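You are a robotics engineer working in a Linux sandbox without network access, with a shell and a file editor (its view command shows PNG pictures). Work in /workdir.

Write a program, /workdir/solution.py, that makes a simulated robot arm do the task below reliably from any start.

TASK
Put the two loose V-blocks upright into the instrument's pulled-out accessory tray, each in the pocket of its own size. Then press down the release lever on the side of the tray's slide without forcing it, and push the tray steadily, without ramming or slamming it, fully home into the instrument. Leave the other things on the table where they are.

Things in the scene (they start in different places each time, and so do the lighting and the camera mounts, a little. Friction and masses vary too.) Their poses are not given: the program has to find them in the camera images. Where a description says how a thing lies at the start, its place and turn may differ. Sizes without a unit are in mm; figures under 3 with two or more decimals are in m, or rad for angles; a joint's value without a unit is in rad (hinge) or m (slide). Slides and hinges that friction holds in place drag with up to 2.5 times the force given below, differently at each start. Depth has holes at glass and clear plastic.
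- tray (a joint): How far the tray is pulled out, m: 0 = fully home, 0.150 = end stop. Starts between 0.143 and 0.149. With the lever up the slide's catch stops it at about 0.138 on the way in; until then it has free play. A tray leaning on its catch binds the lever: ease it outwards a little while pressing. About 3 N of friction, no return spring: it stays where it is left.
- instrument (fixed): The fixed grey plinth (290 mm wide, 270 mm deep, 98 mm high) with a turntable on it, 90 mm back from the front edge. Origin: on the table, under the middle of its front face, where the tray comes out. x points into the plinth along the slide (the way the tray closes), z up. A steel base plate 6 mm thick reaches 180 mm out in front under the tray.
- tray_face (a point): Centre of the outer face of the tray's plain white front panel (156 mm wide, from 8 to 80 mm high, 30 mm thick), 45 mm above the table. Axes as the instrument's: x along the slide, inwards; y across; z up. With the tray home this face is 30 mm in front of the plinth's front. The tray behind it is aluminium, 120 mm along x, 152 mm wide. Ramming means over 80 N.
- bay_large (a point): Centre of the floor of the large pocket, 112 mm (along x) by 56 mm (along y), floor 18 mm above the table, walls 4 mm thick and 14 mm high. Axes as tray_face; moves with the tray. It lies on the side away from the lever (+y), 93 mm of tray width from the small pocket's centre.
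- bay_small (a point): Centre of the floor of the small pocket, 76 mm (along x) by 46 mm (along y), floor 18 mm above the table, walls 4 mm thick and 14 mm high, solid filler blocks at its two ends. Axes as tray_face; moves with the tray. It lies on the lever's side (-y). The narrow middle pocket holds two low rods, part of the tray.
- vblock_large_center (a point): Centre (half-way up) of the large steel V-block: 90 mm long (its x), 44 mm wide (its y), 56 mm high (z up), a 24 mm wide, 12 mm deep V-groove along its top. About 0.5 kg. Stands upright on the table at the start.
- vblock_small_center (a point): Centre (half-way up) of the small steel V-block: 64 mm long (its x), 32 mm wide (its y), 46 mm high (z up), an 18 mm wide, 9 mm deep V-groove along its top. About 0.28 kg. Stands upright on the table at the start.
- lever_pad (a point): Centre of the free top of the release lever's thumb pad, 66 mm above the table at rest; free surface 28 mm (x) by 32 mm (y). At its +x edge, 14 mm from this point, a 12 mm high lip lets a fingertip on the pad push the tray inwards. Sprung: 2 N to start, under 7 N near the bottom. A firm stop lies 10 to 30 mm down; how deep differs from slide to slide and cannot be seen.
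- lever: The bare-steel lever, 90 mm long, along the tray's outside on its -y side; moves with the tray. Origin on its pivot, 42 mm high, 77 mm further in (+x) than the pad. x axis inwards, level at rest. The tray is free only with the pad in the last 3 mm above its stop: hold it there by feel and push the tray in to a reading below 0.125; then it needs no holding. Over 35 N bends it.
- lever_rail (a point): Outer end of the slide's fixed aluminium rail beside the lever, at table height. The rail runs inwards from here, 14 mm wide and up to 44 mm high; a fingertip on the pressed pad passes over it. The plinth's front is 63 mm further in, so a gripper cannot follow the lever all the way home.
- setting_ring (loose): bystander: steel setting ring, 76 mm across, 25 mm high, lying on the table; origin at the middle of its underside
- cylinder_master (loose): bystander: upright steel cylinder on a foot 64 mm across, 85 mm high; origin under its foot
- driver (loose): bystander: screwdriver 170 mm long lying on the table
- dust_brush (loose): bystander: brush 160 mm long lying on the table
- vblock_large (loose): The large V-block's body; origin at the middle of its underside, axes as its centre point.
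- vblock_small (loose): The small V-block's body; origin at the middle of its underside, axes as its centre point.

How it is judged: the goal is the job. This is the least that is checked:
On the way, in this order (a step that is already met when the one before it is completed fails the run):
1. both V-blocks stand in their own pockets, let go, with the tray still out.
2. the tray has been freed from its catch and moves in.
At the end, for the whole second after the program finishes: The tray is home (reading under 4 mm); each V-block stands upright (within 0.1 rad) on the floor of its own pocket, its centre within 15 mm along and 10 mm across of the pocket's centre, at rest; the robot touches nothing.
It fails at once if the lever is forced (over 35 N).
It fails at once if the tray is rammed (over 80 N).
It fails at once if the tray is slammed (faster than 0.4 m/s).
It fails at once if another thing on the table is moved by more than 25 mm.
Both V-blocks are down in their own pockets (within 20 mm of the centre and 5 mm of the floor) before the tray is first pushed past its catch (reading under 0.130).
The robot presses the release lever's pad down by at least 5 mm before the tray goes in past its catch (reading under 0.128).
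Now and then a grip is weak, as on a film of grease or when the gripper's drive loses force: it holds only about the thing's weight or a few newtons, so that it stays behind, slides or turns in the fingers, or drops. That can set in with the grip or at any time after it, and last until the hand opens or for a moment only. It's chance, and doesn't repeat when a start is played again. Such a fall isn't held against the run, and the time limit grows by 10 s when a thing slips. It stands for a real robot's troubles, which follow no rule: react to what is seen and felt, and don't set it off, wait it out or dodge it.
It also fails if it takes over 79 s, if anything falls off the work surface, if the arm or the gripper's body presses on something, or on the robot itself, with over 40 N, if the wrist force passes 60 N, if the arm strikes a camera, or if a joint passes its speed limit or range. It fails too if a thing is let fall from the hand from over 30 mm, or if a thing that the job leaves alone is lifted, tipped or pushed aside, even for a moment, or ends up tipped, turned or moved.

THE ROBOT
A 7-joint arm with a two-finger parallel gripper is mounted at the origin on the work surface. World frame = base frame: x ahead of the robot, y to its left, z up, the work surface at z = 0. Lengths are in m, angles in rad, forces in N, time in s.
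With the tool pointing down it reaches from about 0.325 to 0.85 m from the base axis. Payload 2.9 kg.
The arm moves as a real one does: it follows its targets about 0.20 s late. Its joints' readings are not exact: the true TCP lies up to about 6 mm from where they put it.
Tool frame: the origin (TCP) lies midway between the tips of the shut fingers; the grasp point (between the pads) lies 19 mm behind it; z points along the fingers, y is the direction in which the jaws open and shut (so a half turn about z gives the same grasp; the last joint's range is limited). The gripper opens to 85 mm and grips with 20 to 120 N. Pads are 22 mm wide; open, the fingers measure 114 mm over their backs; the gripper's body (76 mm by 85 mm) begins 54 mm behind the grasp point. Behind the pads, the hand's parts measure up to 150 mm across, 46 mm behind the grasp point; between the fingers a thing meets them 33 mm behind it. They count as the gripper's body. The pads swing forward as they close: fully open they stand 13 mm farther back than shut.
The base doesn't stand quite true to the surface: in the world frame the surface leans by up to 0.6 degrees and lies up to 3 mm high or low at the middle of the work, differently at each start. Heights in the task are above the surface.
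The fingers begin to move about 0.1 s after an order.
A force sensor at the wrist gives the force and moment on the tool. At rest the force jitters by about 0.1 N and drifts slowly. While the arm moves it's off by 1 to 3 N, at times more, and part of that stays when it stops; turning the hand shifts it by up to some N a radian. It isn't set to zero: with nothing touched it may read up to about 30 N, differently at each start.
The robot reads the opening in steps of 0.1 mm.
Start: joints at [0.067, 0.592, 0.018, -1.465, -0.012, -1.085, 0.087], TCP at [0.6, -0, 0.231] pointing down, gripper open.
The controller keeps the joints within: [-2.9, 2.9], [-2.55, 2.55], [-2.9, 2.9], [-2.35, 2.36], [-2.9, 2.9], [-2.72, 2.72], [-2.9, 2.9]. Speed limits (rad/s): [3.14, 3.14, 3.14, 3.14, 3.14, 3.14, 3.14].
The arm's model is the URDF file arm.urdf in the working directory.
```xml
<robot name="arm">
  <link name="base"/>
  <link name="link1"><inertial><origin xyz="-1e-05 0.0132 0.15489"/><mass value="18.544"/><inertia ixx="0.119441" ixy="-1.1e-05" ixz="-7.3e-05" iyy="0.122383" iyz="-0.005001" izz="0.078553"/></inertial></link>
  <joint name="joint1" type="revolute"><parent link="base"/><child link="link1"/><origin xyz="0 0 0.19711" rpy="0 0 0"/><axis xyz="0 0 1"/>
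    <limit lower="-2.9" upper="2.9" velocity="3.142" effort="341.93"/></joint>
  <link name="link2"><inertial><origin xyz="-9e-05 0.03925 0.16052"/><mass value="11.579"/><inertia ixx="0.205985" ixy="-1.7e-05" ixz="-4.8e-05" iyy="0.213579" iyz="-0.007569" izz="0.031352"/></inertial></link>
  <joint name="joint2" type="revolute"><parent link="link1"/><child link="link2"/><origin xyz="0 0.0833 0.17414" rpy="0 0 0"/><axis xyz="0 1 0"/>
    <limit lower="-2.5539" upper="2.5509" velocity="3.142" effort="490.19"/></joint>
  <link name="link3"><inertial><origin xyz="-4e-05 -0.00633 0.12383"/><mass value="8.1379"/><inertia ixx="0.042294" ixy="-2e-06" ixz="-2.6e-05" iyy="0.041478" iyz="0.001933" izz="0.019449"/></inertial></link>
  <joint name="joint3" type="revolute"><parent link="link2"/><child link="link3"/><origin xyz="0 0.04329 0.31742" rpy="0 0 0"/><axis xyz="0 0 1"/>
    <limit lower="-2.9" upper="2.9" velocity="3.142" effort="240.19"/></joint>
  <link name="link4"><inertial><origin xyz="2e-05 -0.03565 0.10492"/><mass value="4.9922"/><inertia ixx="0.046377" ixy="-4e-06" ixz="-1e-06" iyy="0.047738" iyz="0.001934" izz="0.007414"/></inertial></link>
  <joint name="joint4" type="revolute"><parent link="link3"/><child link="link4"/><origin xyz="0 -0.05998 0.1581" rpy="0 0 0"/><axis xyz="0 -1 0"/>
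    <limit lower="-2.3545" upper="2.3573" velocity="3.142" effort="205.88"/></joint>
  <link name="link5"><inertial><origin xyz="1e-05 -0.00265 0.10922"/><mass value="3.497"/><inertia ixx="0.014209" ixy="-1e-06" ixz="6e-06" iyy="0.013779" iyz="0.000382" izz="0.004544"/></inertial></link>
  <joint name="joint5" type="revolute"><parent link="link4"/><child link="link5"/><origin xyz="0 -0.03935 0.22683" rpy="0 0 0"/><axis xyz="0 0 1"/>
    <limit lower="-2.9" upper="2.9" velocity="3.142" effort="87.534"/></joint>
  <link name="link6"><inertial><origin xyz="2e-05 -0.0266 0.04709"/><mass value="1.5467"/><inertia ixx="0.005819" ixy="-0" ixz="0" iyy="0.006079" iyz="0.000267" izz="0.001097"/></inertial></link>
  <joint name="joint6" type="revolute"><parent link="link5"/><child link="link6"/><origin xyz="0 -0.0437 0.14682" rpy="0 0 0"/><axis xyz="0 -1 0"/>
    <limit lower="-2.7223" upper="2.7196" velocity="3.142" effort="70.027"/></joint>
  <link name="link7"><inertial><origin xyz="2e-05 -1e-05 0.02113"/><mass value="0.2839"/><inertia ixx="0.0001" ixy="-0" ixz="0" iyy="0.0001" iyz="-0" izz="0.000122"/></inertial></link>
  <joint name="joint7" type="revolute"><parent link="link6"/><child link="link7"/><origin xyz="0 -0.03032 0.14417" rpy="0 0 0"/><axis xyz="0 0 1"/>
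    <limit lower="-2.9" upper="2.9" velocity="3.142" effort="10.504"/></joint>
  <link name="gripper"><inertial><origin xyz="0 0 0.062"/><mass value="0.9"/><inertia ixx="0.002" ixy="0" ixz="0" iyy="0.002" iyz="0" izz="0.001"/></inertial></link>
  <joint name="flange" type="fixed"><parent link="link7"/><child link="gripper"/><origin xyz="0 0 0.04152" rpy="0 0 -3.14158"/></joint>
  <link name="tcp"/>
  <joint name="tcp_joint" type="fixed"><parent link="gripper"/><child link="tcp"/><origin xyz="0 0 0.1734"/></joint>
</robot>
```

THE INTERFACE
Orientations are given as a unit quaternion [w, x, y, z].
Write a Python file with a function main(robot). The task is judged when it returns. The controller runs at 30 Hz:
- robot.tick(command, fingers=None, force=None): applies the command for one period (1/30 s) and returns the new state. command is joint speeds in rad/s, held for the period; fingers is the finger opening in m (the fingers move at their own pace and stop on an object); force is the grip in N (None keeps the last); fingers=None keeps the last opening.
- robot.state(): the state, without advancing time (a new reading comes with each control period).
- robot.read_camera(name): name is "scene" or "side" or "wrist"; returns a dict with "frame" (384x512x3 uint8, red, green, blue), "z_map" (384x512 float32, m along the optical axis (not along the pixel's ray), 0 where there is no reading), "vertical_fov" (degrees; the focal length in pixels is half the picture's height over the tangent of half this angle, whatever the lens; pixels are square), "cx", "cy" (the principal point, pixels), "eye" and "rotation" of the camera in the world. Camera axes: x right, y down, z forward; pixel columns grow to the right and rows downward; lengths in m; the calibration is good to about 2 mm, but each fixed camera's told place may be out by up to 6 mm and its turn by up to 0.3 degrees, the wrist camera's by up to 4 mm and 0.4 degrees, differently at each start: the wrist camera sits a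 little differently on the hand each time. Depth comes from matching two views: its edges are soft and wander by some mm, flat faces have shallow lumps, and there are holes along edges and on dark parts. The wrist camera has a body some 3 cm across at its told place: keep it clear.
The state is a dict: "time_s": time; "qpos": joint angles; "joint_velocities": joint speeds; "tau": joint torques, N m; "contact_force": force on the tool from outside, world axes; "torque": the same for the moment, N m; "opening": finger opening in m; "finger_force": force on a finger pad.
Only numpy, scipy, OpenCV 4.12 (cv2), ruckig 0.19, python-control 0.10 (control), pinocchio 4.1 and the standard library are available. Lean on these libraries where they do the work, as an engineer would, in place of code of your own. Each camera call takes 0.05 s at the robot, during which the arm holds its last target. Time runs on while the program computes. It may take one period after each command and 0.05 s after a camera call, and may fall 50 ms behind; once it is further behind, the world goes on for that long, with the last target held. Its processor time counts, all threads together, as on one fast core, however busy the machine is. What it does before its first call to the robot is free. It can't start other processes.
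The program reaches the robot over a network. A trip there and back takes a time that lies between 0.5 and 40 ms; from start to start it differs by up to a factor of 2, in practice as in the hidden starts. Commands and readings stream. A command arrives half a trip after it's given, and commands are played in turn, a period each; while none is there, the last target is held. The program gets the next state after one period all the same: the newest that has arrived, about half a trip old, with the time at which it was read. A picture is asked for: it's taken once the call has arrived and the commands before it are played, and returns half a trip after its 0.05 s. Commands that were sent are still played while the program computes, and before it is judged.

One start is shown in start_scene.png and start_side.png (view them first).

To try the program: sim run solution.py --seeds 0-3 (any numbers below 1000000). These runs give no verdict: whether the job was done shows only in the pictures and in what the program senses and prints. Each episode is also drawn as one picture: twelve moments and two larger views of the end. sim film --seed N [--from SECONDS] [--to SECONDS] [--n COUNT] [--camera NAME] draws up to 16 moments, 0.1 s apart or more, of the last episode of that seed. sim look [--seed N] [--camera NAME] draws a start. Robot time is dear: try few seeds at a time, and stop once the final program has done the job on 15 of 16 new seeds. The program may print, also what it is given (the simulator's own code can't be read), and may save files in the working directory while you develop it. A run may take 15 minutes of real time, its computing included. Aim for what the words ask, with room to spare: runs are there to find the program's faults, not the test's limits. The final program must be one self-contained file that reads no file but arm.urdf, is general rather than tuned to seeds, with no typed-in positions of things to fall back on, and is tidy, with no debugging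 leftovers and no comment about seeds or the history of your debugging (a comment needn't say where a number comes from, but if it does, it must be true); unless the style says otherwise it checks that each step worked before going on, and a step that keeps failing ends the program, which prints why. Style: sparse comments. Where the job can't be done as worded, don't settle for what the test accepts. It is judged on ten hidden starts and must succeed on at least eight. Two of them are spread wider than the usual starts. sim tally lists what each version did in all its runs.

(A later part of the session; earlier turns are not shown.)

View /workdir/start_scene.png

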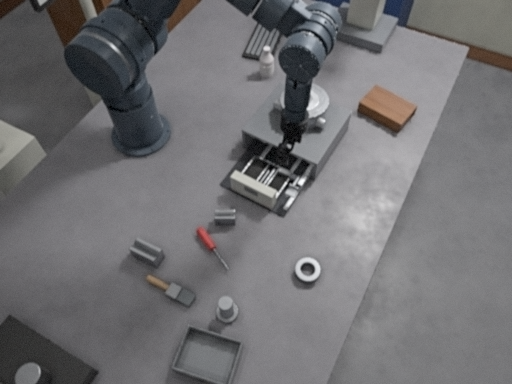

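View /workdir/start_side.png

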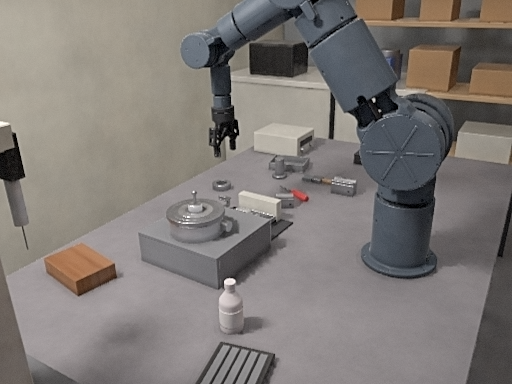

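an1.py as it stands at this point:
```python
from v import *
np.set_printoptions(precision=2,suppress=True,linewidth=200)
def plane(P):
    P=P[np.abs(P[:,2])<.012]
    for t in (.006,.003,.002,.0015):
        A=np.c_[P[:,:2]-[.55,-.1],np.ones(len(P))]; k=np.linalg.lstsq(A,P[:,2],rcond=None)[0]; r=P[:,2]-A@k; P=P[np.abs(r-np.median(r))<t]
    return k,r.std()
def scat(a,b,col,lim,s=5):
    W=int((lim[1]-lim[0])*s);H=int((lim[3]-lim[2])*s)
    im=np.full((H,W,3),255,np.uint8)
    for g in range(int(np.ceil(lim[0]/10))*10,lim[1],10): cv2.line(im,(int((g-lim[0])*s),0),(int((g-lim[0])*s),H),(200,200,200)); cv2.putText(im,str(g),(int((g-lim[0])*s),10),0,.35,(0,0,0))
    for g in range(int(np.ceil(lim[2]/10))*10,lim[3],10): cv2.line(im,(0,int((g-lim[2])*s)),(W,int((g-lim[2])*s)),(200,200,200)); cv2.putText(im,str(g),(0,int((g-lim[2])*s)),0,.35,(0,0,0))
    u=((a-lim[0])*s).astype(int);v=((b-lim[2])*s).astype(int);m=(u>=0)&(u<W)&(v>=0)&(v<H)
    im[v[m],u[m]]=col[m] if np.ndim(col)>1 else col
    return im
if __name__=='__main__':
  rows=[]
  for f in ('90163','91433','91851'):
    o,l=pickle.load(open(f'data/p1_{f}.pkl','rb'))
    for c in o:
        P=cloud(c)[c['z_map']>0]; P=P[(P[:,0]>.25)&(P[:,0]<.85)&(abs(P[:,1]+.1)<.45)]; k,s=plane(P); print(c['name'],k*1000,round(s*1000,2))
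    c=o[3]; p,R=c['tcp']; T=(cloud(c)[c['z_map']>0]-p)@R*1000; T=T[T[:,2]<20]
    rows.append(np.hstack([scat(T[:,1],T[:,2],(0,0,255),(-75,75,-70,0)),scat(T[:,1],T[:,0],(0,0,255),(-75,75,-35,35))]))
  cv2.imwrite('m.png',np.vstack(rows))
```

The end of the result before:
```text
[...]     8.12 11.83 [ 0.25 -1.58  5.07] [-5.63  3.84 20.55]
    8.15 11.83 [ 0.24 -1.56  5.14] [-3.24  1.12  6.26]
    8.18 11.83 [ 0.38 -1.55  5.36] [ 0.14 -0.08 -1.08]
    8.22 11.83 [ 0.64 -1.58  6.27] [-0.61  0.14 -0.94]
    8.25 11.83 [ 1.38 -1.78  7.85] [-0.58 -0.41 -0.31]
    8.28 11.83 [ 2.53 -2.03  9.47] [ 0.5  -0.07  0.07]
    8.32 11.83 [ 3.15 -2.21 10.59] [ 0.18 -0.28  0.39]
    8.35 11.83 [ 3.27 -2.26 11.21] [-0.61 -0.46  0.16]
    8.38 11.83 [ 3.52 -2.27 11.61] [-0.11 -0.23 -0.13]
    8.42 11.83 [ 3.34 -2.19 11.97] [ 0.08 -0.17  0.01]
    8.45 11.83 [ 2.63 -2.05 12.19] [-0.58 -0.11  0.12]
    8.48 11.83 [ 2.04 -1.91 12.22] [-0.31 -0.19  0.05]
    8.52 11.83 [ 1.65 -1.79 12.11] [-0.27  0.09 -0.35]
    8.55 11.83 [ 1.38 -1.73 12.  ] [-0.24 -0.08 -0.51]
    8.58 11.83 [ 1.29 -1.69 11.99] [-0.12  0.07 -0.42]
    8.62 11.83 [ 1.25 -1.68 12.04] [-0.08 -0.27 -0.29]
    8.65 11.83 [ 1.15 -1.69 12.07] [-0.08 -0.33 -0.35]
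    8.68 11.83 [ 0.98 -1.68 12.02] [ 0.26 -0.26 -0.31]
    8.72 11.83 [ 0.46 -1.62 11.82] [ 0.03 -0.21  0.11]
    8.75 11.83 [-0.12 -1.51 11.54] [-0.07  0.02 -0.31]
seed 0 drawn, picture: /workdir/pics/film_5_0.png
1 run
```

```bash
cd /workdir; cat > solution.py <<'E'
"""Load two V-blocks into the instrument's tray, release its catch and push it home."""
from dataclasses import dataclass

import cv2
import numpy as np
import pinocchio as pin
from ruckig import InputParameter, Ruckig, Synchronization, Trajectory
from scipy.optimize import least_squares
from scipy.spatial.transform import Rotation

DT = 1 / 30
UP = np.array([0.0, 0.0, 1.0])
MAX_OPENING = 0.085
GRIP_FORCE = 80.0
TRAVEL_HEIGHT = 0.135
SURVEY = [(0.55, -0.03, 0.33), (0.53, -0.25, 0.35), (0.55, 0.15, 0.33), (0.45, -0.42, 0.35),
          (0.70, -0.20, 0.35), (0.38, -0.12, 0.35)]

# Tray frame: origin on the table under the middle of the face, x inwards.
TRAY_BOXES = np.array([  # x0, x1, y0, y1, z0, z1
    [0, 30, -78, 78, 8, 80],
    [30, 150, -76, 76, 12, 18],
    [30, 150, -76, -72, 12, 32], [30, 150, -26, -22, 12, 32],
    [30, 150, 12, 16, 12, 32], [30, 150, 72, 76, 12, 32],
    [30, 34, -76, 76, 12, 32], [146, 150, -76, 76, 12, 32],
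    [30, 56, -76, -22, 12, 32], [132, 150, -76, -22, 12, 32],
    [45, 77, -131, -99, 61, 66], [73, 77, -131, -99, 61, 78],
    [50, 140, -107, -100, 36, 48], [120, 140, -100, -76, 20, 42]]) / 1000
POCKET_FLOOR = 0.018
PAD = np.array([0.059, -0.115, 0.066])
LEVER_PIVOT = np.array([0.136, -0.115, 0.042])
PANEL_THICKNESS = 0.030
FINGER_HALF_WIDTH = 0.011


@dataclass(frozen=True)
class Block:
    name: str
    size: tuple
    groove: float
    pocket: tuple
    grip_depth: float

    def distance(self, p):
        """Signed distance of points given about the block's centre."""
        half = np.array(self.size) / 2
        groove = (p[:, 2] - half[2] + self.groove - np.abs(p[:, 1])) / np.sqrt(2)
        return np.maximum(box_distance(p, half), groove)


BLOCKS = (Block("large block", (0.090, 0.044, 0.056), 0.012, (0.090, 0.044), 0.029),
          Block("small block", (0.064, 0.032, 0.046), 0.009, (0.094, -0.049), 0.024))


class Failure(Exception):
    pass


# ---------------------------------------------------------------- geometry

def wrap(angle, period=2 * np.pi):
    return (angle + period / 2) % period - period / 2


def turn(axis, angle):
    return pin.utils.rotate(axis, float(angle))


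def hand_rotation(yaw, pitch):
    return turn("z", yaw) @ turn("y", pitch) @ np.diag([1.0, -1.0, -1.0])


def pad_setback(opening):
    """How far the fingertips stand behind the TCP."""
    return 0.013 * (opening / MAX_OPENING) ** 2.5


def box_distance(p, half):
    q = np.abs(p) - half
    return np.linalg.norm(np.maximum(q, 0), axis=-1) + np.minimum(q.max(axis=-1), 0)


def tray_distance(p):
    low, high = TRAY_BOXES[:, ::2], TRAY_BOXES[:, 1::2]
    return box_distance(p[:, None] - (low + high) / 2, (high - low) / 2).min(axis=1)


def within(p, low, high):
    return np.all((p > low) & (p < high), axis=-1)


def thin(points, count):
    if len(points) <= count:
        return points
    return points[np.random.default_rng(0).choice(len(points), count, replace=False)]


@dataclass
class Pose:
    p: np.ndarray
    R: np.ndarray

    def local(self, points):
        return (points - self.p) @ self.R

    def world(self, points):
        return np.asarray(points) @ self.R.T + self.p

    @property
    def yaw(self):
        return np.arctan2(self.R[1, 0], self.R[0, 0])


def fit(distance, points, start, free):
    """Fit a shape to points, varying the chosen ones of x, y, z, roll, pitch, yaw."""
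    def pose(v):
        step = np.zeros(6)
        step[free] = v
        return Pose(start.world(step[:3]), start.R @ pin.exp3(step[3:] * 25))

    v = least_squares(lambda v: distance(pose(v).local(points)), np.zeros(len(free)),
                      loss="cauchy", f_scale=0.0015, x_scale=0.005, ftol=1e-3, max_nfev=20).x
    return pose(v)


# -------------------------------------------------------------- perception

def clusters(points, cell=0.002):
    """Split points into patches that hang together as seen from above."""
    if len(points) < 50:
        return
    index = ((points[:, :2] - points[:, :2].min(axis=0)) / cell).astype(int) + 3
    grid = np.zeros(index.max(axis=0) + 4, np.uint8)
    grid[index[:, 0], index[:, 1]] = 1
    grid = cv2.morphologyEx(grid, cv2.MORPH_CLOSE, np.ones((2, 2), np.uint8), anchor=(0, 0))
    grid = np.roll(grid, (1, 1), (0, 1))
    grid = cv2.morphologyEx(grid, cv2.MORPH_OPEN, np.ones((3, 3), np.uint8))
    count, labels, stats, _ = cv2.connectedComponentsWithStats(grid, connectivity=4)
    labels = cv2.dilate(labels.astype(np.uint16), np.ones((3, 3), np.uint8))
    labels = labels[index[:, 0], index[:, 1]]
    for label in range(1, count):
        if stats[label, cv2.CC_STAT_AREA] * cell ** 2 > 5e-4:
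            yield points[labels == label]


def footprint(points):
    """Centre, length, width and heading of the smallest rectangle around the points."""
    centre, (a, b), angle = cv2.minAreaRect((points[:, :2] * 1000).astype(np.float32))
    heading = np.radians(angle) + (np.pi / 2 if b > a else 0)
    return np.array(centre) / 1000, max(a, b) / 1000, min(a, b) / 1000, heading


def camera_points(shot):
    """World points of a depth picture, without those smeared across edges."""
    z = shot["z_map"]
    rows, cols = z.shape
    focal = rows / 2 / np.tan(np.radians(shot["vertical_fov"]) / 2)
    filled = np.where(z > 0, z, cv2.medianBlur(z, 3))
    slope = cv2.magnitude(cv2.Sobel(filled, -1, 1, 0), cv2.Sobel(filled, -1, 0, 1)) / 8
    v, u = np.nonzero((z > 0) & (slope * focal < 4.5 * z))
    rays = np.c_[(u - shot["cx"]) / focal, (v - shot["cy"]) / focal, np.ones(len(u))]
    rotation = Rotation.from_quat(np.roll(shot["rotation"], -1)).as_matrix()
    return (rays * z[v, u, None]) @ rotation.T + shot["eye"]


def mount_error(p, opening):
    """The wrist camera's offset in the tool frame, from where it sees the open pads."""
    pads = p[within(p, [-0.016, -0.056, -0.060], [0.018, 0.056, -0.015])]
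    inner = pads[within(pads, [-0.005, -1, -0.044], [0.004, 1, -0.022]), 1]
    if min((inner < 0).sum(), (inner > 0).sum()) < 30:
        raise Failure("the wrist camera does not see the fingers")
    y = (np.median(inner[inner < 0]) + np.median(inner[inner > 0])) / 2
    depth = np.abs(pads[:, 1] - y) - opening / 2
    pads = pads[(depth > 0.0015) & (depth < 0.0045)]
    x = np.median(pads[(pads[:, 2] > -0.044) & (pads[:, 0] > 0.003), 0])
    z = np.median(pads[(pads[:, 2] < -0.045) & (pads[:, 0] < x - 0.002) & (pads[:, 0] > x - 0.012), 2])
    error = np.array([x - FINGER_HALF_WIDTH, y, z + 0.0375 + pad_setback(opening)])
    return np.clip(np.nan_to_num(error), -0.006, 0.006)


class View:
    """A wrist picture as points whose z is the height above the table."""

    def __init__(self, tool_points, tool, tray):
        hand = within(tool_points, [-0.045, -0.09, -1], [0.045, 0.09, 0.006])
        self.points = tool.world(tool_points[~hand])
        self.plane = self.find_table(tray)
        self.points[:, 2] -= self.ground(self.points)
        self.raised = self.points[self.points[:, 2] > 0.010]

    def find_table(self, tray):
        p = thin(self.points[np.abs(self.points[:, 2]) < 0.022], 3000)
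        if tray is not None:
            p = p[~within(tray.local(p), [-0.01, -0.14, -1], [0.5, 0.14, 1])]
        if len(p) < 50:
            raise Failure("the table is not in view")
        A = np.c_[p[:, :2], np.ones(len(p))]
        triples = np.random.default_rng(0).integers(len(p), size=(80, 3))
        planes = (np.linalg.pinv(A[triples]) @ p[triples, 2][..., None])[..., 0]
        support = (np.abs(planes @ A.T - p[:, 2]) < 0.0012).sum(axis=1)
        plane = planes[np.argmax(support * (np.hypot(planes[:, 0], planes[:, 1]) < 0.035))]
        for _ in range(2):
            near = np.abs(A @ plane - p[:, 2]) < 0.002
            plane = np.linalg.lstsq(A[near], p[near, 2], rcond=None)[0]
        return plane

    def ground(self, p):
        return p[..., :2] @ self.plane[:2] + self.plane[2]

    def find_tray(self):
        for patch in clusters(self.raised[np.abs(self.raised[:, 2] - 0.080) < 0.004]):
            centre, length, width, heading = footprint(patch)
            if not (0.140 < length < 0.168 and 0.022 < width < 0.042):
                continue
            sides = [turn("z", heading + side * np.pi / 2) for side in (1, -1)]
            starts = [Pose(np.r_[centre, 0] - R[:, 0] * PANEL_THICKNESS / 2, R) for R in sides]
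            bodies = [within(s.local(self.raised), [0.04, -0.07, 0], [0.14, 0.07, 0.04]).sum() for s in starts]
            if max(bodies) > 300:
                return self.refine_tray(starts[np.argmax(bodies)])
        return None

    def refine_tray(self, tray):
        p = self.raised[self.raised[:, 2] > 0.021]
        p = thin(p[within(tray.local(p), [-0.015, -0.14, 0], [0.16, 0.09, 0.085])], 4000)
        p = p[tray_distance(tray.local(p)) < 0.006]
        if len(p) < 200:
            return None
        # Only points near an edge tell where the tray is.
        local = tray.local(p)
        shifts = 0.006 * np.array([[1, 1, 0], [-1, -1, 0], [1, -1, 0], [-1, 1, 0]])
        rim = np.max([np.abs(tray_distance(local + s)) for s in shifts], axis=0) > 0.002
        return fit(tray_distance, thin(p[rim], 700), tray, [0, 1, 5])

    def loose_points(self, tray):
        p = self.raised[(self.raised[:, 2] > 0.027) & (self.raised[:, 2] < 0.15)]
        if tray is None:
            return p
        local = tray.local(p)
        keep = ~(within(local, [0.165, -0.155, 0], [0.47, 0.155, 0.103])
                 | within(local, [0.04, -0.135, 0], [0.18, -0.075, 0.052]))
        near = keep & within(local, [-0.01, -0.14, 0], [0.16, 0.085, 0.087])
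        keep[near] = tray_distance(local[near]) > 0.004
        return p[keep]

    def find_blocks(self, blocks, tray):
        found = {}
        for patch in clusters(self.loose_points(tray)):
            for block in blocks:
                pose = None if block in found else match_block(block, patch)
                if pose is not None:
                    found[block] = pose
                    break
        return found


def match_block(block, patch):
    """The pose of the block's centre if the patch of points shows it, else None."""
    centre, length, width, heading = footprint(patch)
    size = np.array(block.size)
    if not (0.8 * size[2] < length < 1.3 * size[0] and 0.7 * size[1] < width < 1.5 * size[2]):
        return None
    p = thin(patch, 350)
    top = np.percentile(p[:, 2], 90)
    if length > 0.82 * size[0]:
        stances = [turn("x", k * np.pi / 2) for k in (0, 1, -1, 2)]
    else:
        stances = [turn("z", k * np.pi) @ turn("y", np.pi / 2) for k in (0, 1)]
    best, best_error = None, 0.0016
    for stance in stances:
        start = Pose(np.r_[centre, top - np.abs(stance[2]) @ size / 2], turn("z", heading) @ stance)
        pose = fit(block.distance, p, start, list(range(6)))
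        local = pose.local(p)
        error = np.minimum(np.abs(block.distance(local)), 0.006).mean()
        covered = np.sort(np.ptp(local, axis=0) / size)[1] > 0.8
        lowest = pose.p[2] - np.abs(pose.R[2]) @ size / 2
        if error < best_error and covered and lowest > -0.006:
            best, best_error = pose, error
        if best_error < 0.0007:
            break
    return best


def match_held(block, tool_points, expected):
    """The held block's pose in the tool frame, or None if it is not between the pads."""
    half = block.size[1] / 2 - 0.001
    p = tool_points[within(tool_points, [-0.07, -half, -0.05], [0.075, half, 0.06])]
    p = thin(p[block.distance(expected.local(p)) < 0.02], 400)
    if len(p) < 200:
        return None
    pose = fit(block.distance, p, expected, [0, 2, 4])
    return pose if np.median(np.abs(block.distance(pose.local(p)))) < 0.0012 else None


def hand_clearance(points, tool, opening):
    """Least distance from the points to the hand on its way down to the tool pose."""
    p = tool.local(points)
    p[:, 1] = np.abs(p[:, 1])
    p[:, 2] = -p[:, 2] - pad_setback(opening)
    inner = opening / 2
    parts = np.array([[0.011, inner, inner + 0.008, 0.0], [0.008, inner, inner + 0.0145, 0.005],
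                      [0.020, 0.0, inner + 0.033, 0.040], [0.038, 0.0, 0.075, 0.065]])
    gaps = np.stack([np.abs(p[:, :1]) - parts[:, 0], parts[:, 1] - p[:, 1:2],
                     p[:, 1:2] - parts[:, 2], parts[:, 3] - p[:, 2:]]).max(axis=0).min(axis=1)
    return np.partition(np.r_[gaps, np.ones(4)], 3)[3]


# ------------------------------------------------------------------ motion

class Arm:
    """Cartesian control of the TCP; a target is x, y, z, yaw, pitch."""

    def __init__(self, robot):
        self.model = pin.buildModelFromUrdf("arm.urdf")
        self.data = self.model.createData()
        self.frame = self.model.getFrameId("tcp")
        self.robot = robot
        self.state = robot.state()
        self.q = np.array(self.state["qpos"])
        self.target = np.r_[self.tool.p, self.tool.yaw, 0.0]
        self.opening = MAX_OPENING
        self.zero = np.array(self.state["contact_force"])
        self.recent = [self.zero]

    def forward(self, q):
        pin.framesForwardKinematics(self.model, self.data, q)
        placement = self.data.oMf[self.frame]
        return Pose(placement.translation.copy(), placement.rotation.copy())

    @property
    def tool(self):
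        return self.forward(np.array(self.state["qpos"]))

    @property
    def force(self):
        return self.recent[-1] - self.zero

    def tare(self):
        self.zero = np.mean(self.recent, axis=0)

    def step(self, target):
        q, rotation = self.q, hand_rotation(*target[3:])
        for _ in range(3):
            now = self.forward(q)
            J = pin.computeFrameJacobian(self.model, self.data, q, self.frame, pin.LOCAL_WORLD_ALIGNED)
            error = np.r_[target[:3] - now.p, pin.log3(rotation @ now.R.T)]
            posture = np.array([0, 0, -0.01 * q[2], 0, 0, 0, 0])
            q = q + posture + J.T @ np.linalg.solve(J @ J.T + 1e-5 * np.eye(6), error - J @ posture)
        speed = (q - self.q) / DT
        speed /= max(1.0, np.abs(speed).max() / 2.6)
        self.state = self.robot.tick(speed, fingers=self.opening, force=GRIP_FORCE)
        self.q = self.q + speed * DT
        self.target = np.array(target)
        self.recent = self.recent[-3:] + [np.array(self.state["contact_force"])]

    def shift(self, offset):
        self.step(self.target + np.r_[offset, 0, 0])

    def wait(self, seconds):
        for _ in range(round(seconds / DT)):
            self.step(self.target)

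    def move(self, position, yaw=None, pitch=None, speed=0.45, stop=None):
        """Straight move; brakes and returns False as soon as stop() holds."""
        order = InputParameter(5)
        order.current_position = list(self.target)
        order.target_position = [*position, self.target[3] if yaw is None else yaw,
                                 self.target[4] if pitch is None else pitch]
        order.max_velocity = [speed] * 3 + [1.7, 1.0]
        order.max_acceleration = [1.2] * 3 + [5.0, 3.0]
        order.max_jerk = [8.0] * 3 + [30.0, 20.0]
        order.synchronization = Synchronization.Phase
        path = Trajectory(5)
        Ruckig(5).calculate(order, path)
        for t in np.arange(DT, path.duration + DT, DT):
            last = self.target
            self.step(np.array(path.at_time(t)[0]))
            if stop is not None and stop():
                pace = self.target - last
                for share in np.linspace(0.85, 0, 6):
                    self.step(self.target + share * pace)
                return False
        return True

    def rise(self, z, **options):
        return self.move([*self.target[:2], max(z, self.target[2])], **options)

    def feed(self, goal, direction, fast, slow, slow_zone, limit, stop=None):
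        """Move along a direction to the goal, feeling ahead; True if it touched something."""
        speed = 0.0
        while (left := (goal - self.target[:3]) @ direction) > 1e-5:
            allowed = np.sqrt(slow ** 2 + 2 * 0.25 * max(left - slow_zone, 0))
            speed = min(speed + 0.5 * DT, fast, allowed)
            aside = goal - self.tool.p
            aside -= (aside @ direction) * direction
            self.shift(min(speed * DT, left) * direction + 2.0 * DT * np.clip(aside, -0.003, 0.003))
            if -self.force @ direction > limit or (stop is not None and stop()):
                self.shift(((self.tool.p - self.target[:3]) @ direction) * direction)
                return True
        return False

    def set_fingers(self, opening):
        """Order an opening and wait until the fingers have stopped."""
        self.opening = opening
        seen = []
        while len(seen) < 45 and (len(seen) < 8 or np.ptp(seen[-3:]) > 0.0004):
            self.step(self.target)
            seen.append(self.state["opening"])
        return seen[-1]


# -------------------------------------------------------------------- task

class Job:
    def __init__(self, robot):
        self.arm = Arm(robot)
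        self.mount = np.zeros(3)
        self.tray = None
        self.tray_ground = 0.0
        self.sighted = {}

    def picture(self):
        shot = self.arm.robot.read_camera("wrist")
        self.arm.state = self.arm.robot.state()
        return self.arm.tool.local(camera_points(shot)) - self.mount

    def look(self):
        self.arm.wait(0.4)
        return View(self.picture(), self.arm.tool, self.tray)

    @property
    def tray_yaw(self):
        """The hand's yaw at the tray: the camera is on the side away from the plinth."""
        return wrap(self.tray.yaw + np.pi)

    def at_tray(self, x, y, height):
        return self.tray.world([x, y, height + self.tray_ground])

    def travel(self, position, yaw):
        self.arm.rise(TRAVEL_HEIGHT)
        self.arm.move(position, yaw, 0.0)

    def survey(self, blocks):
        self.arm.opening = MAX_OPENING
        for position in SURVEY:
            self.travel(position, -np.pi / 2)
            view = self.look()
            self.tray = self.tray or view.find_tray()
            self.sighted.update(view.find_blocks(blocks, self.tray))
            if self.tray is not None and all(b in self.sighted for b in blocks):
                return
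        missing = [b.name for b in blocks if b not in self.sighted] + ["tray"] * (self.tray is None)
        raise Failure("could not find the " + " or the ".join(missing))

    def inspect_tray(self):
        """Measure the tray from above, and return the blocks seen around it."""
        self.arm.opening = MAX_OPENING
        self.travel(self.at_tray(0.125, -0.030, 0.17), self.tray_yaw)
        view = self.look()
        tray = view.refine_tray(self.tray)
        if tray is None:
            raise Failure("lost sight of the tray")
        self.tray, self.tray_ground = tray, view.ground(tray.world([0.07, -0.02, 0]))
        return view

    def seated(self, block, pose):
        off = self.tray.local(pose.p) - [*block.pocket, POCKET_FLOOR + block.size[2] / 2]
        return pose.R[2, 2] > np.cos(0.07) and bool(np.all(np.abs(off) < [0.013, 0.009, 0.004]))

    def grasp_yaw(self, pose):
        """Of the two equal grasps, the one nearer the yaw at the tray that the wrist can reach."""
        yaw = self.tray_yaw + wrap(pose.yaw - self.tray_yaw, np.pi)
        wrist = np.arctan2(pose.p[1], pose.p[0]) - yaw
        return yaw + np.pi * np.sign(wrist) * (abs(wrist) > 2.65)

    def plan_grasp(self, block, pose, view):
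        """Tool pose (in heights above the table), opening and clearance of the best grasp."""
        near = view.raised[np.linalg.norm(view.raised[:, :2] - pose.p[:2], axis=1) < 0.11]
        others = thin(near[block.distance(pose.local(near)) > 0.005], 2500)
        rotation = hand_rotation(self.grasp_yaw(pose), 0)
        span = np.abs(rotation[:, 1] @ pose.R) @ block.size
        options = []
        for gap in (0.009, 0.006, 0.004):
            for along in (0, 0.008, -0.008, 0.016, -0.016):
                for higher in (0, 0.006):
                    height = block.size[2] / 2 - block.grip_depth - pad_setback(block.size[1]) + higher
                    tool = Pose(pose.p + along * rotation[:, 0] + height * UP, rotation)
                    opening = min(span + 2 * gap, MAX_OPENING)
                    clearance = hand_clearance(others, tool, opening)
                    score = min(clearance, gap, 0.007) - 0.12 * abs(along) - 0.2 * higher
                    options.append((score, tool, opening, clearance))
                    if score >= 0.007:
                        return options[-1][1:]
        return max(options, key=lambda option: option[0])[1:]

    def look_at(self, block):
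        """A close view of the block from above its grasp."""
        for _ in range(2):
            if block not in self.sighted:
                self.survey([block])
            pose = self.sighted.pop(block)
            self.arm.opening = MAX_OPENING
            self.travel([*pose.p[:2], max(TRAVEL_HEIGHT, pose.p[2] + 0.09)], self.grasp_yaw(pose))
            view = self.look()
            self.sighted.update(view.find_blocks([block], self.tray))
            if block in self.sighted:
                return self.sighted[block], view
        raise Failure(f"cannot make out the {block.name} from close by")

    def pick(self, block):
        """Grip and lift the block; its pose in the tool frame, or None."""
        arm = self.arm
        pose, view = self.look_at(block)
        if pose.R[2, 2] < 0.75:
            raise Failure(f"the {block.name} has fallen over")
        tool, arm.opening, clearance = self.plan_grasp(block, pose, view)
        if clearance < 0.001:
            raise Failure(f"no room for the fingers beside the {block.name}")
        ground = view.ground(pose.p) * UP
        goal = tool.p + ground
        arm.move(goal + (block.grip_depth + 0.015) * UP, self.grasp_yaw(pose))
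        arm.wait(0.2)
        arm.tare()
        if arm.feed(goal, -UP, 0.06, 0.02, 0.0, 9.0):
            print(f"the fingers touched something beside the {block.name}")
            return None
        arm.wait(0.1)
        if abs(arm.set_fingers(0.0) - block.size[1]) > 0.004:
            print(f"the fingers did not close on the sides of the {block.name}")
            arm.set_fingers(block.size[1] + 0.016)
            return None
        offset = arm.tool.local(pose.p + ground) * [1, 0, 1]
        expected = Pose(offset, np.diag([1.0, -1.0, -1.0]))
        arm.move(arm.target[:3] + 0.012 * UP)
        arm.wait(0.2)
        held = match_held(block, self.picture(), expected)
        if held is None or abs(held.p[2] - expected.p[2]) > 0.004:
            print(f"the {block.name} did not come along")
            arm.feed(goal, -UP, 0.03, 0.02, 0.0, 6.0)
            arm.wait(0.2)
            arm.set_fingers(block.size[1] + 0.016)
            return None
        return held

    def place(self, block, held):
        """Carry the held block to its pocket and let it go there."""
        arm = self.arm

        def dropped():
            return arm.state["opening"] < block.size[1] - 0.005

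        def tool_over(height):
            pitch = -np.arcsin(held.R[2, 0] * -1)
            pitch = -pitch if abs(pitch) > 0.02 else 0.0
            centre = self.at_tray(*block.pocket, height + block.size[2] / 2)
            return centre - hand_rotation(self.tray_yaw, pitch) @ held.p, pitch

        above, pitch = tool_over(0.100)
        if arm.rise(above[2], stop=dropped) and arm.move(above, self.tray_yaw, pitch, stop=dropped):
            arm.move(tool_over(0.050)[0], stop=dropped)
            arm.wait(0.25)
            held = match_held(block, self.picture(), held)
        if dropped() or held is None:
            print(f"the {block.name} fell from the hand")
            self.sighted.pop(block, None)
            return
        above, pitch = tool_over(0.045)
        arm.move(above, pitch=pitch)
        arm.wait(0.15)
        arm.tare()
        arm.feed(tool_over(POCKET_FLOOR - 0.005)[0], -UP, 0.03, 0.010, 0.008, 6.5, stop=dropped)
        arm.wait(0.15)
        arm.set_fingers(block.size[1] + 0.016)

    def load(self):
        view = self.inspect_tray()
        for _ in range(8):
            seen = view.find_blocks(BLOCKS, self.tray)
            self.sighted.update(seen)
            todo = [b for b in BLOCKS if b not in seen or not self.seated(b, seen[b])]
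            if not todo:
                return
            block = todo[0]
            for _ in range(4):
                held = self.pick(block)
                if held is not None:
                    break
            else:
                raise Failure(f"cannot get a hold of the {block.name}")
            self.sighted.pop(block)
            self.place(block, held)
            view = self.inspect_tray()
        raise Failure("the blocks keep ending up outside their pockets")

    def release_catch(self, hold=14.0, stroke=0.031):
        """Press the lever to its stop and draw the tray past the catch."""
        arm = self.arm
        inward = self.tray.R[:, 0]
        arm.opening = 0.0
        top = self.at_tray(*(PAD - [0.004, 0, 0]))
        self.travel(top + 0.06 * UP, self.tray_yaw)
        arm.move(top + 0.018 * UP)
        arm.wait(0.3)
        arm.tare()
        if arm.feed(top - 0.003 * UP, -UP, 0.03, 0.012, 0.003, 9.0):
            raise Failure("the fingers met something above the lever's pad")
        # Going down and a little outwards follows the pad's arc and keeps the tray off its catch.
        slant = -(UP + 0.15 * inward) / np.hypot(1, 0.15)
        if not arm.feed(top + 0.038 * slant, slant, 0.008, 0.008, 0.0, 10.0):
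            raise Failure("the lever's stop was not felt")
        arm.shift(-0.0012 * UP)
        start = arm.tool.p
        depth = top[2] - start[2]
        speed, blocked = 0.0, 0
        for tick in range(150):
            if tick > 8:
                speed = min(speed + 0.05 * DT, 0.015)
            blocked = blocked + 1 if -arm.force @ inward > 18.0 else 0
            sink = np.clip(0.0004 * (hold - arm.force[2]), -0.010, 0.004)
            arm.shift((speed * inward - sink * UP) * DT)
            if blocked >= 2 or (arm.target[:3] - start) @ inward > stroke + 0.15 * depth:
                break
        if blocked >= 2:
            arm.shift(((arm.tool.p - arm.target[:3]) @ inward) * inward)
        else:
            arm.wait(0.15)
        arm.move(arm.target[:3] + (depth + 0.005) * UP - 0.002 * inward, speed=0.08)

    def push_home(self, travel_left):
        arm = self.arm
        inward = self.tray.R[:, 0]
        arm.opening = 0.0
        start = self.at_tray(-FINGER_HALF_WIDTH - 0.012, 0, 0.055)
        self.travel([*start[:2], TRAVEL_HEIGHT], self.tray_yaw)
        arm.move(start + 0.04 * UP)
        arm.wait(0.2)
        arm.tare()
        if arm.feed(start, -UP, 0.06, 0.03, 0.0, 9.0):
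            raise Failure("no room for the fingers in front of the tray")
        home = start + (0.012 + travel_left) * inward
        if not arm.feed(start + 0.016 * inward, inward, 0.025, 0.02, 0.0, 18.0):
            arm.feed(home + 0.010 * inward, inward, 0.06, 0.008, 0.014, 18.0)
        arm.wait(0.15)
        arm.move(arm.target[:3] - 0.015 * inward)

    def read_slide(self, view):
        """How far the tray is out: the gap between its panel and the plinth."""
        p = self.tray.local(view.raised)
        top = p[within(p, [0.0, -0.12, 0.094], [0.22, 0.12, 0.102]), 0]
        if len(top) < 200:
            raise Failure("the plinth is not in view")
        return np.partition(top, 60)[60] - PANEL_THICKNESS

    def follow_tray(self):
        """Find the tray again after it has been moved along its slide."""
        self.arm.rise(TRAVEL_HEIGHT)
        self.arm.opening = MAX_OPENING
        self.travel(self.at_tray(0.12, -0.022, 0.19), self.tray_yaw)
        view = self.look()
        p = self.tray.local(view.raised)
        panel = p[within(p, [-0.02, -0.07, 0.077], [0.19, 0.07, 0.083]), 0]
        if len(panel) < 200:
            raise Failure("lost sight of the tray")
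        middle = np.median(panel)
        panel = panel[np.abs(panel - middle) < 0.02]
        face = np.percentile(panel, 2) - 0.001
        self.tray = Pose(self.tray.world([face, 0, 0]), self.tray.R)
        return self.read_slide(view)

    def run(self):
        self.mount = mount_error(self.picture(), self.arm.state["opening"])
        self.survey(BLOCKS)
        self.load()
        for _ in range(3):
            self.release_catch()
            reading = self.follow_tray()
            if reading < 0.127:
                break
        else:
            raise Failure("the catch does not let the tray go")
        for _ in range(3):
            self.push_home(reading)
            reading = self.follow_tray()
            if reading < 0.003:
                return
        raise Failure(f"the tray stops {reading * 1000:.0f} mm short of home")


def main(robot):
    job = Job(robot)
    try:
        job.run()
        print("done: both blocks are in their pockets and the tray is home")
    except Failure as failure:
        print("stopped:", failure)
E
cat > t1.py <<'E'
import pickle,time,glob
from solution import *
np.set_printoptions(precision=1,suppress=True,linewidth=200)
for f in ('90163','91433','91851'):
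    o,l=pickle.load(open(f'data/p1_{f}.pkl','rb')); tray=None; mount=None
    for c in o:
        if c['name']!='wrist': continue
        t=time.process_time(); tool=Pose(*c['tcp']); tp=tool.local(camera_points(c)); m=mount_error(tp,.0854)
        if mount is None: mount=m
        v=View(tp-mount,tool,tray); t1=time.process_time(); tr=v.find_tray(); 
        if tr is None and tray is not None: tr=v.refine_tray(tray)
        tray=tr or tray; t2=time.process_time()
        b=v.find_blocks(BLOCKS,tray); t3=time.process_time()
        print(m*1000,'tray',tr and (tr.p[:2]*1000,round(np.degrees(tr.yaw),2),round(v.ground(tr.p)*1000,1)),[(k.name[0],p.p*1000,round(np.degrees(wrap(p.yaw,np.pi)),1),round(np.degrees(np.arccos(p.R[2,2])),1)) for k,p in b.items()],np.array([t1-t,t2-t1,t3-t2])*1000)
    print()
E
OMP_NUM_THREADS=1 python3 t1.py | sed 's/np.float64//g;s/array//g'
```

```text
[-5.8  5.6  2.4] tray (([506.4, -15.3]), (78.63), (8.1)) [('s', ([ 409.2, -263. ,   23.1]), (47.2), (0.6)), ('l', ([ 555., -131.,   28.]), (-85.0), (0.4))] [55.5 48.9 44.8]
[-2.4  1.  -2.1] tray None [('s', ([ 408.5, -264.4,   23.1]), (45.8), (0.4)), ('l', ([ 554.4, -130.9,   28.1]), (-84.6), (0.5))] [28.8  2.  21. ]
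[-6.   6.   2.6] tray (([506.3, -14.9]), (78.51), (8.4)) [('s', ([ 410.4, -262.5,   22.8]), (45.1), (0.5)), ('l', ([ 555.3, -131.4,   28. ]), (-85.0), (0.3))] [30.8 36.  30.1]
[-2.4  1.1 -1.8] tray (([506.1, -15.1]), (78.37), (8.2)) [('l', ([ 555.3, -130.9,   28. ]), (-84.7), (0.4))] [28.3 41.7 46.5]
[-6.   6.   3.5] tray (([508.2, -24.3]), (78.5), (8.1)) [] [28.4 46.  38. ]
[-6.   6.   2.8] tray (([496.9, -17.4]), (78.41), (8.3)) [('l', ([ 546. , -133.2,   28. ]), (-84.9), (0.2))] [26.8 44.7 54. ]
[-6.   5.6  3.2] tray None [('s', ([ 408.5, -264.5,   23. ]), (46.0), (0.5))] [29.2  0.9 27.5]

Traceback (most recent call last):
  File "/workdir/t1.py", line 8, in <module>
    t=time.process_time(); tool=Pose(*c['tcp']); tp=tool.local(camera_points(c)); m=mount_error(tp,.0854)
                                                                                    ~~~~~~~~~~~^^^^^^^^^^
  File "/workdir/solution.py", line 171, in mount_error
    raise Failure("the wrist camera does not see the fingers")
solution.Failure: the wrist camera does not see the fingers
```

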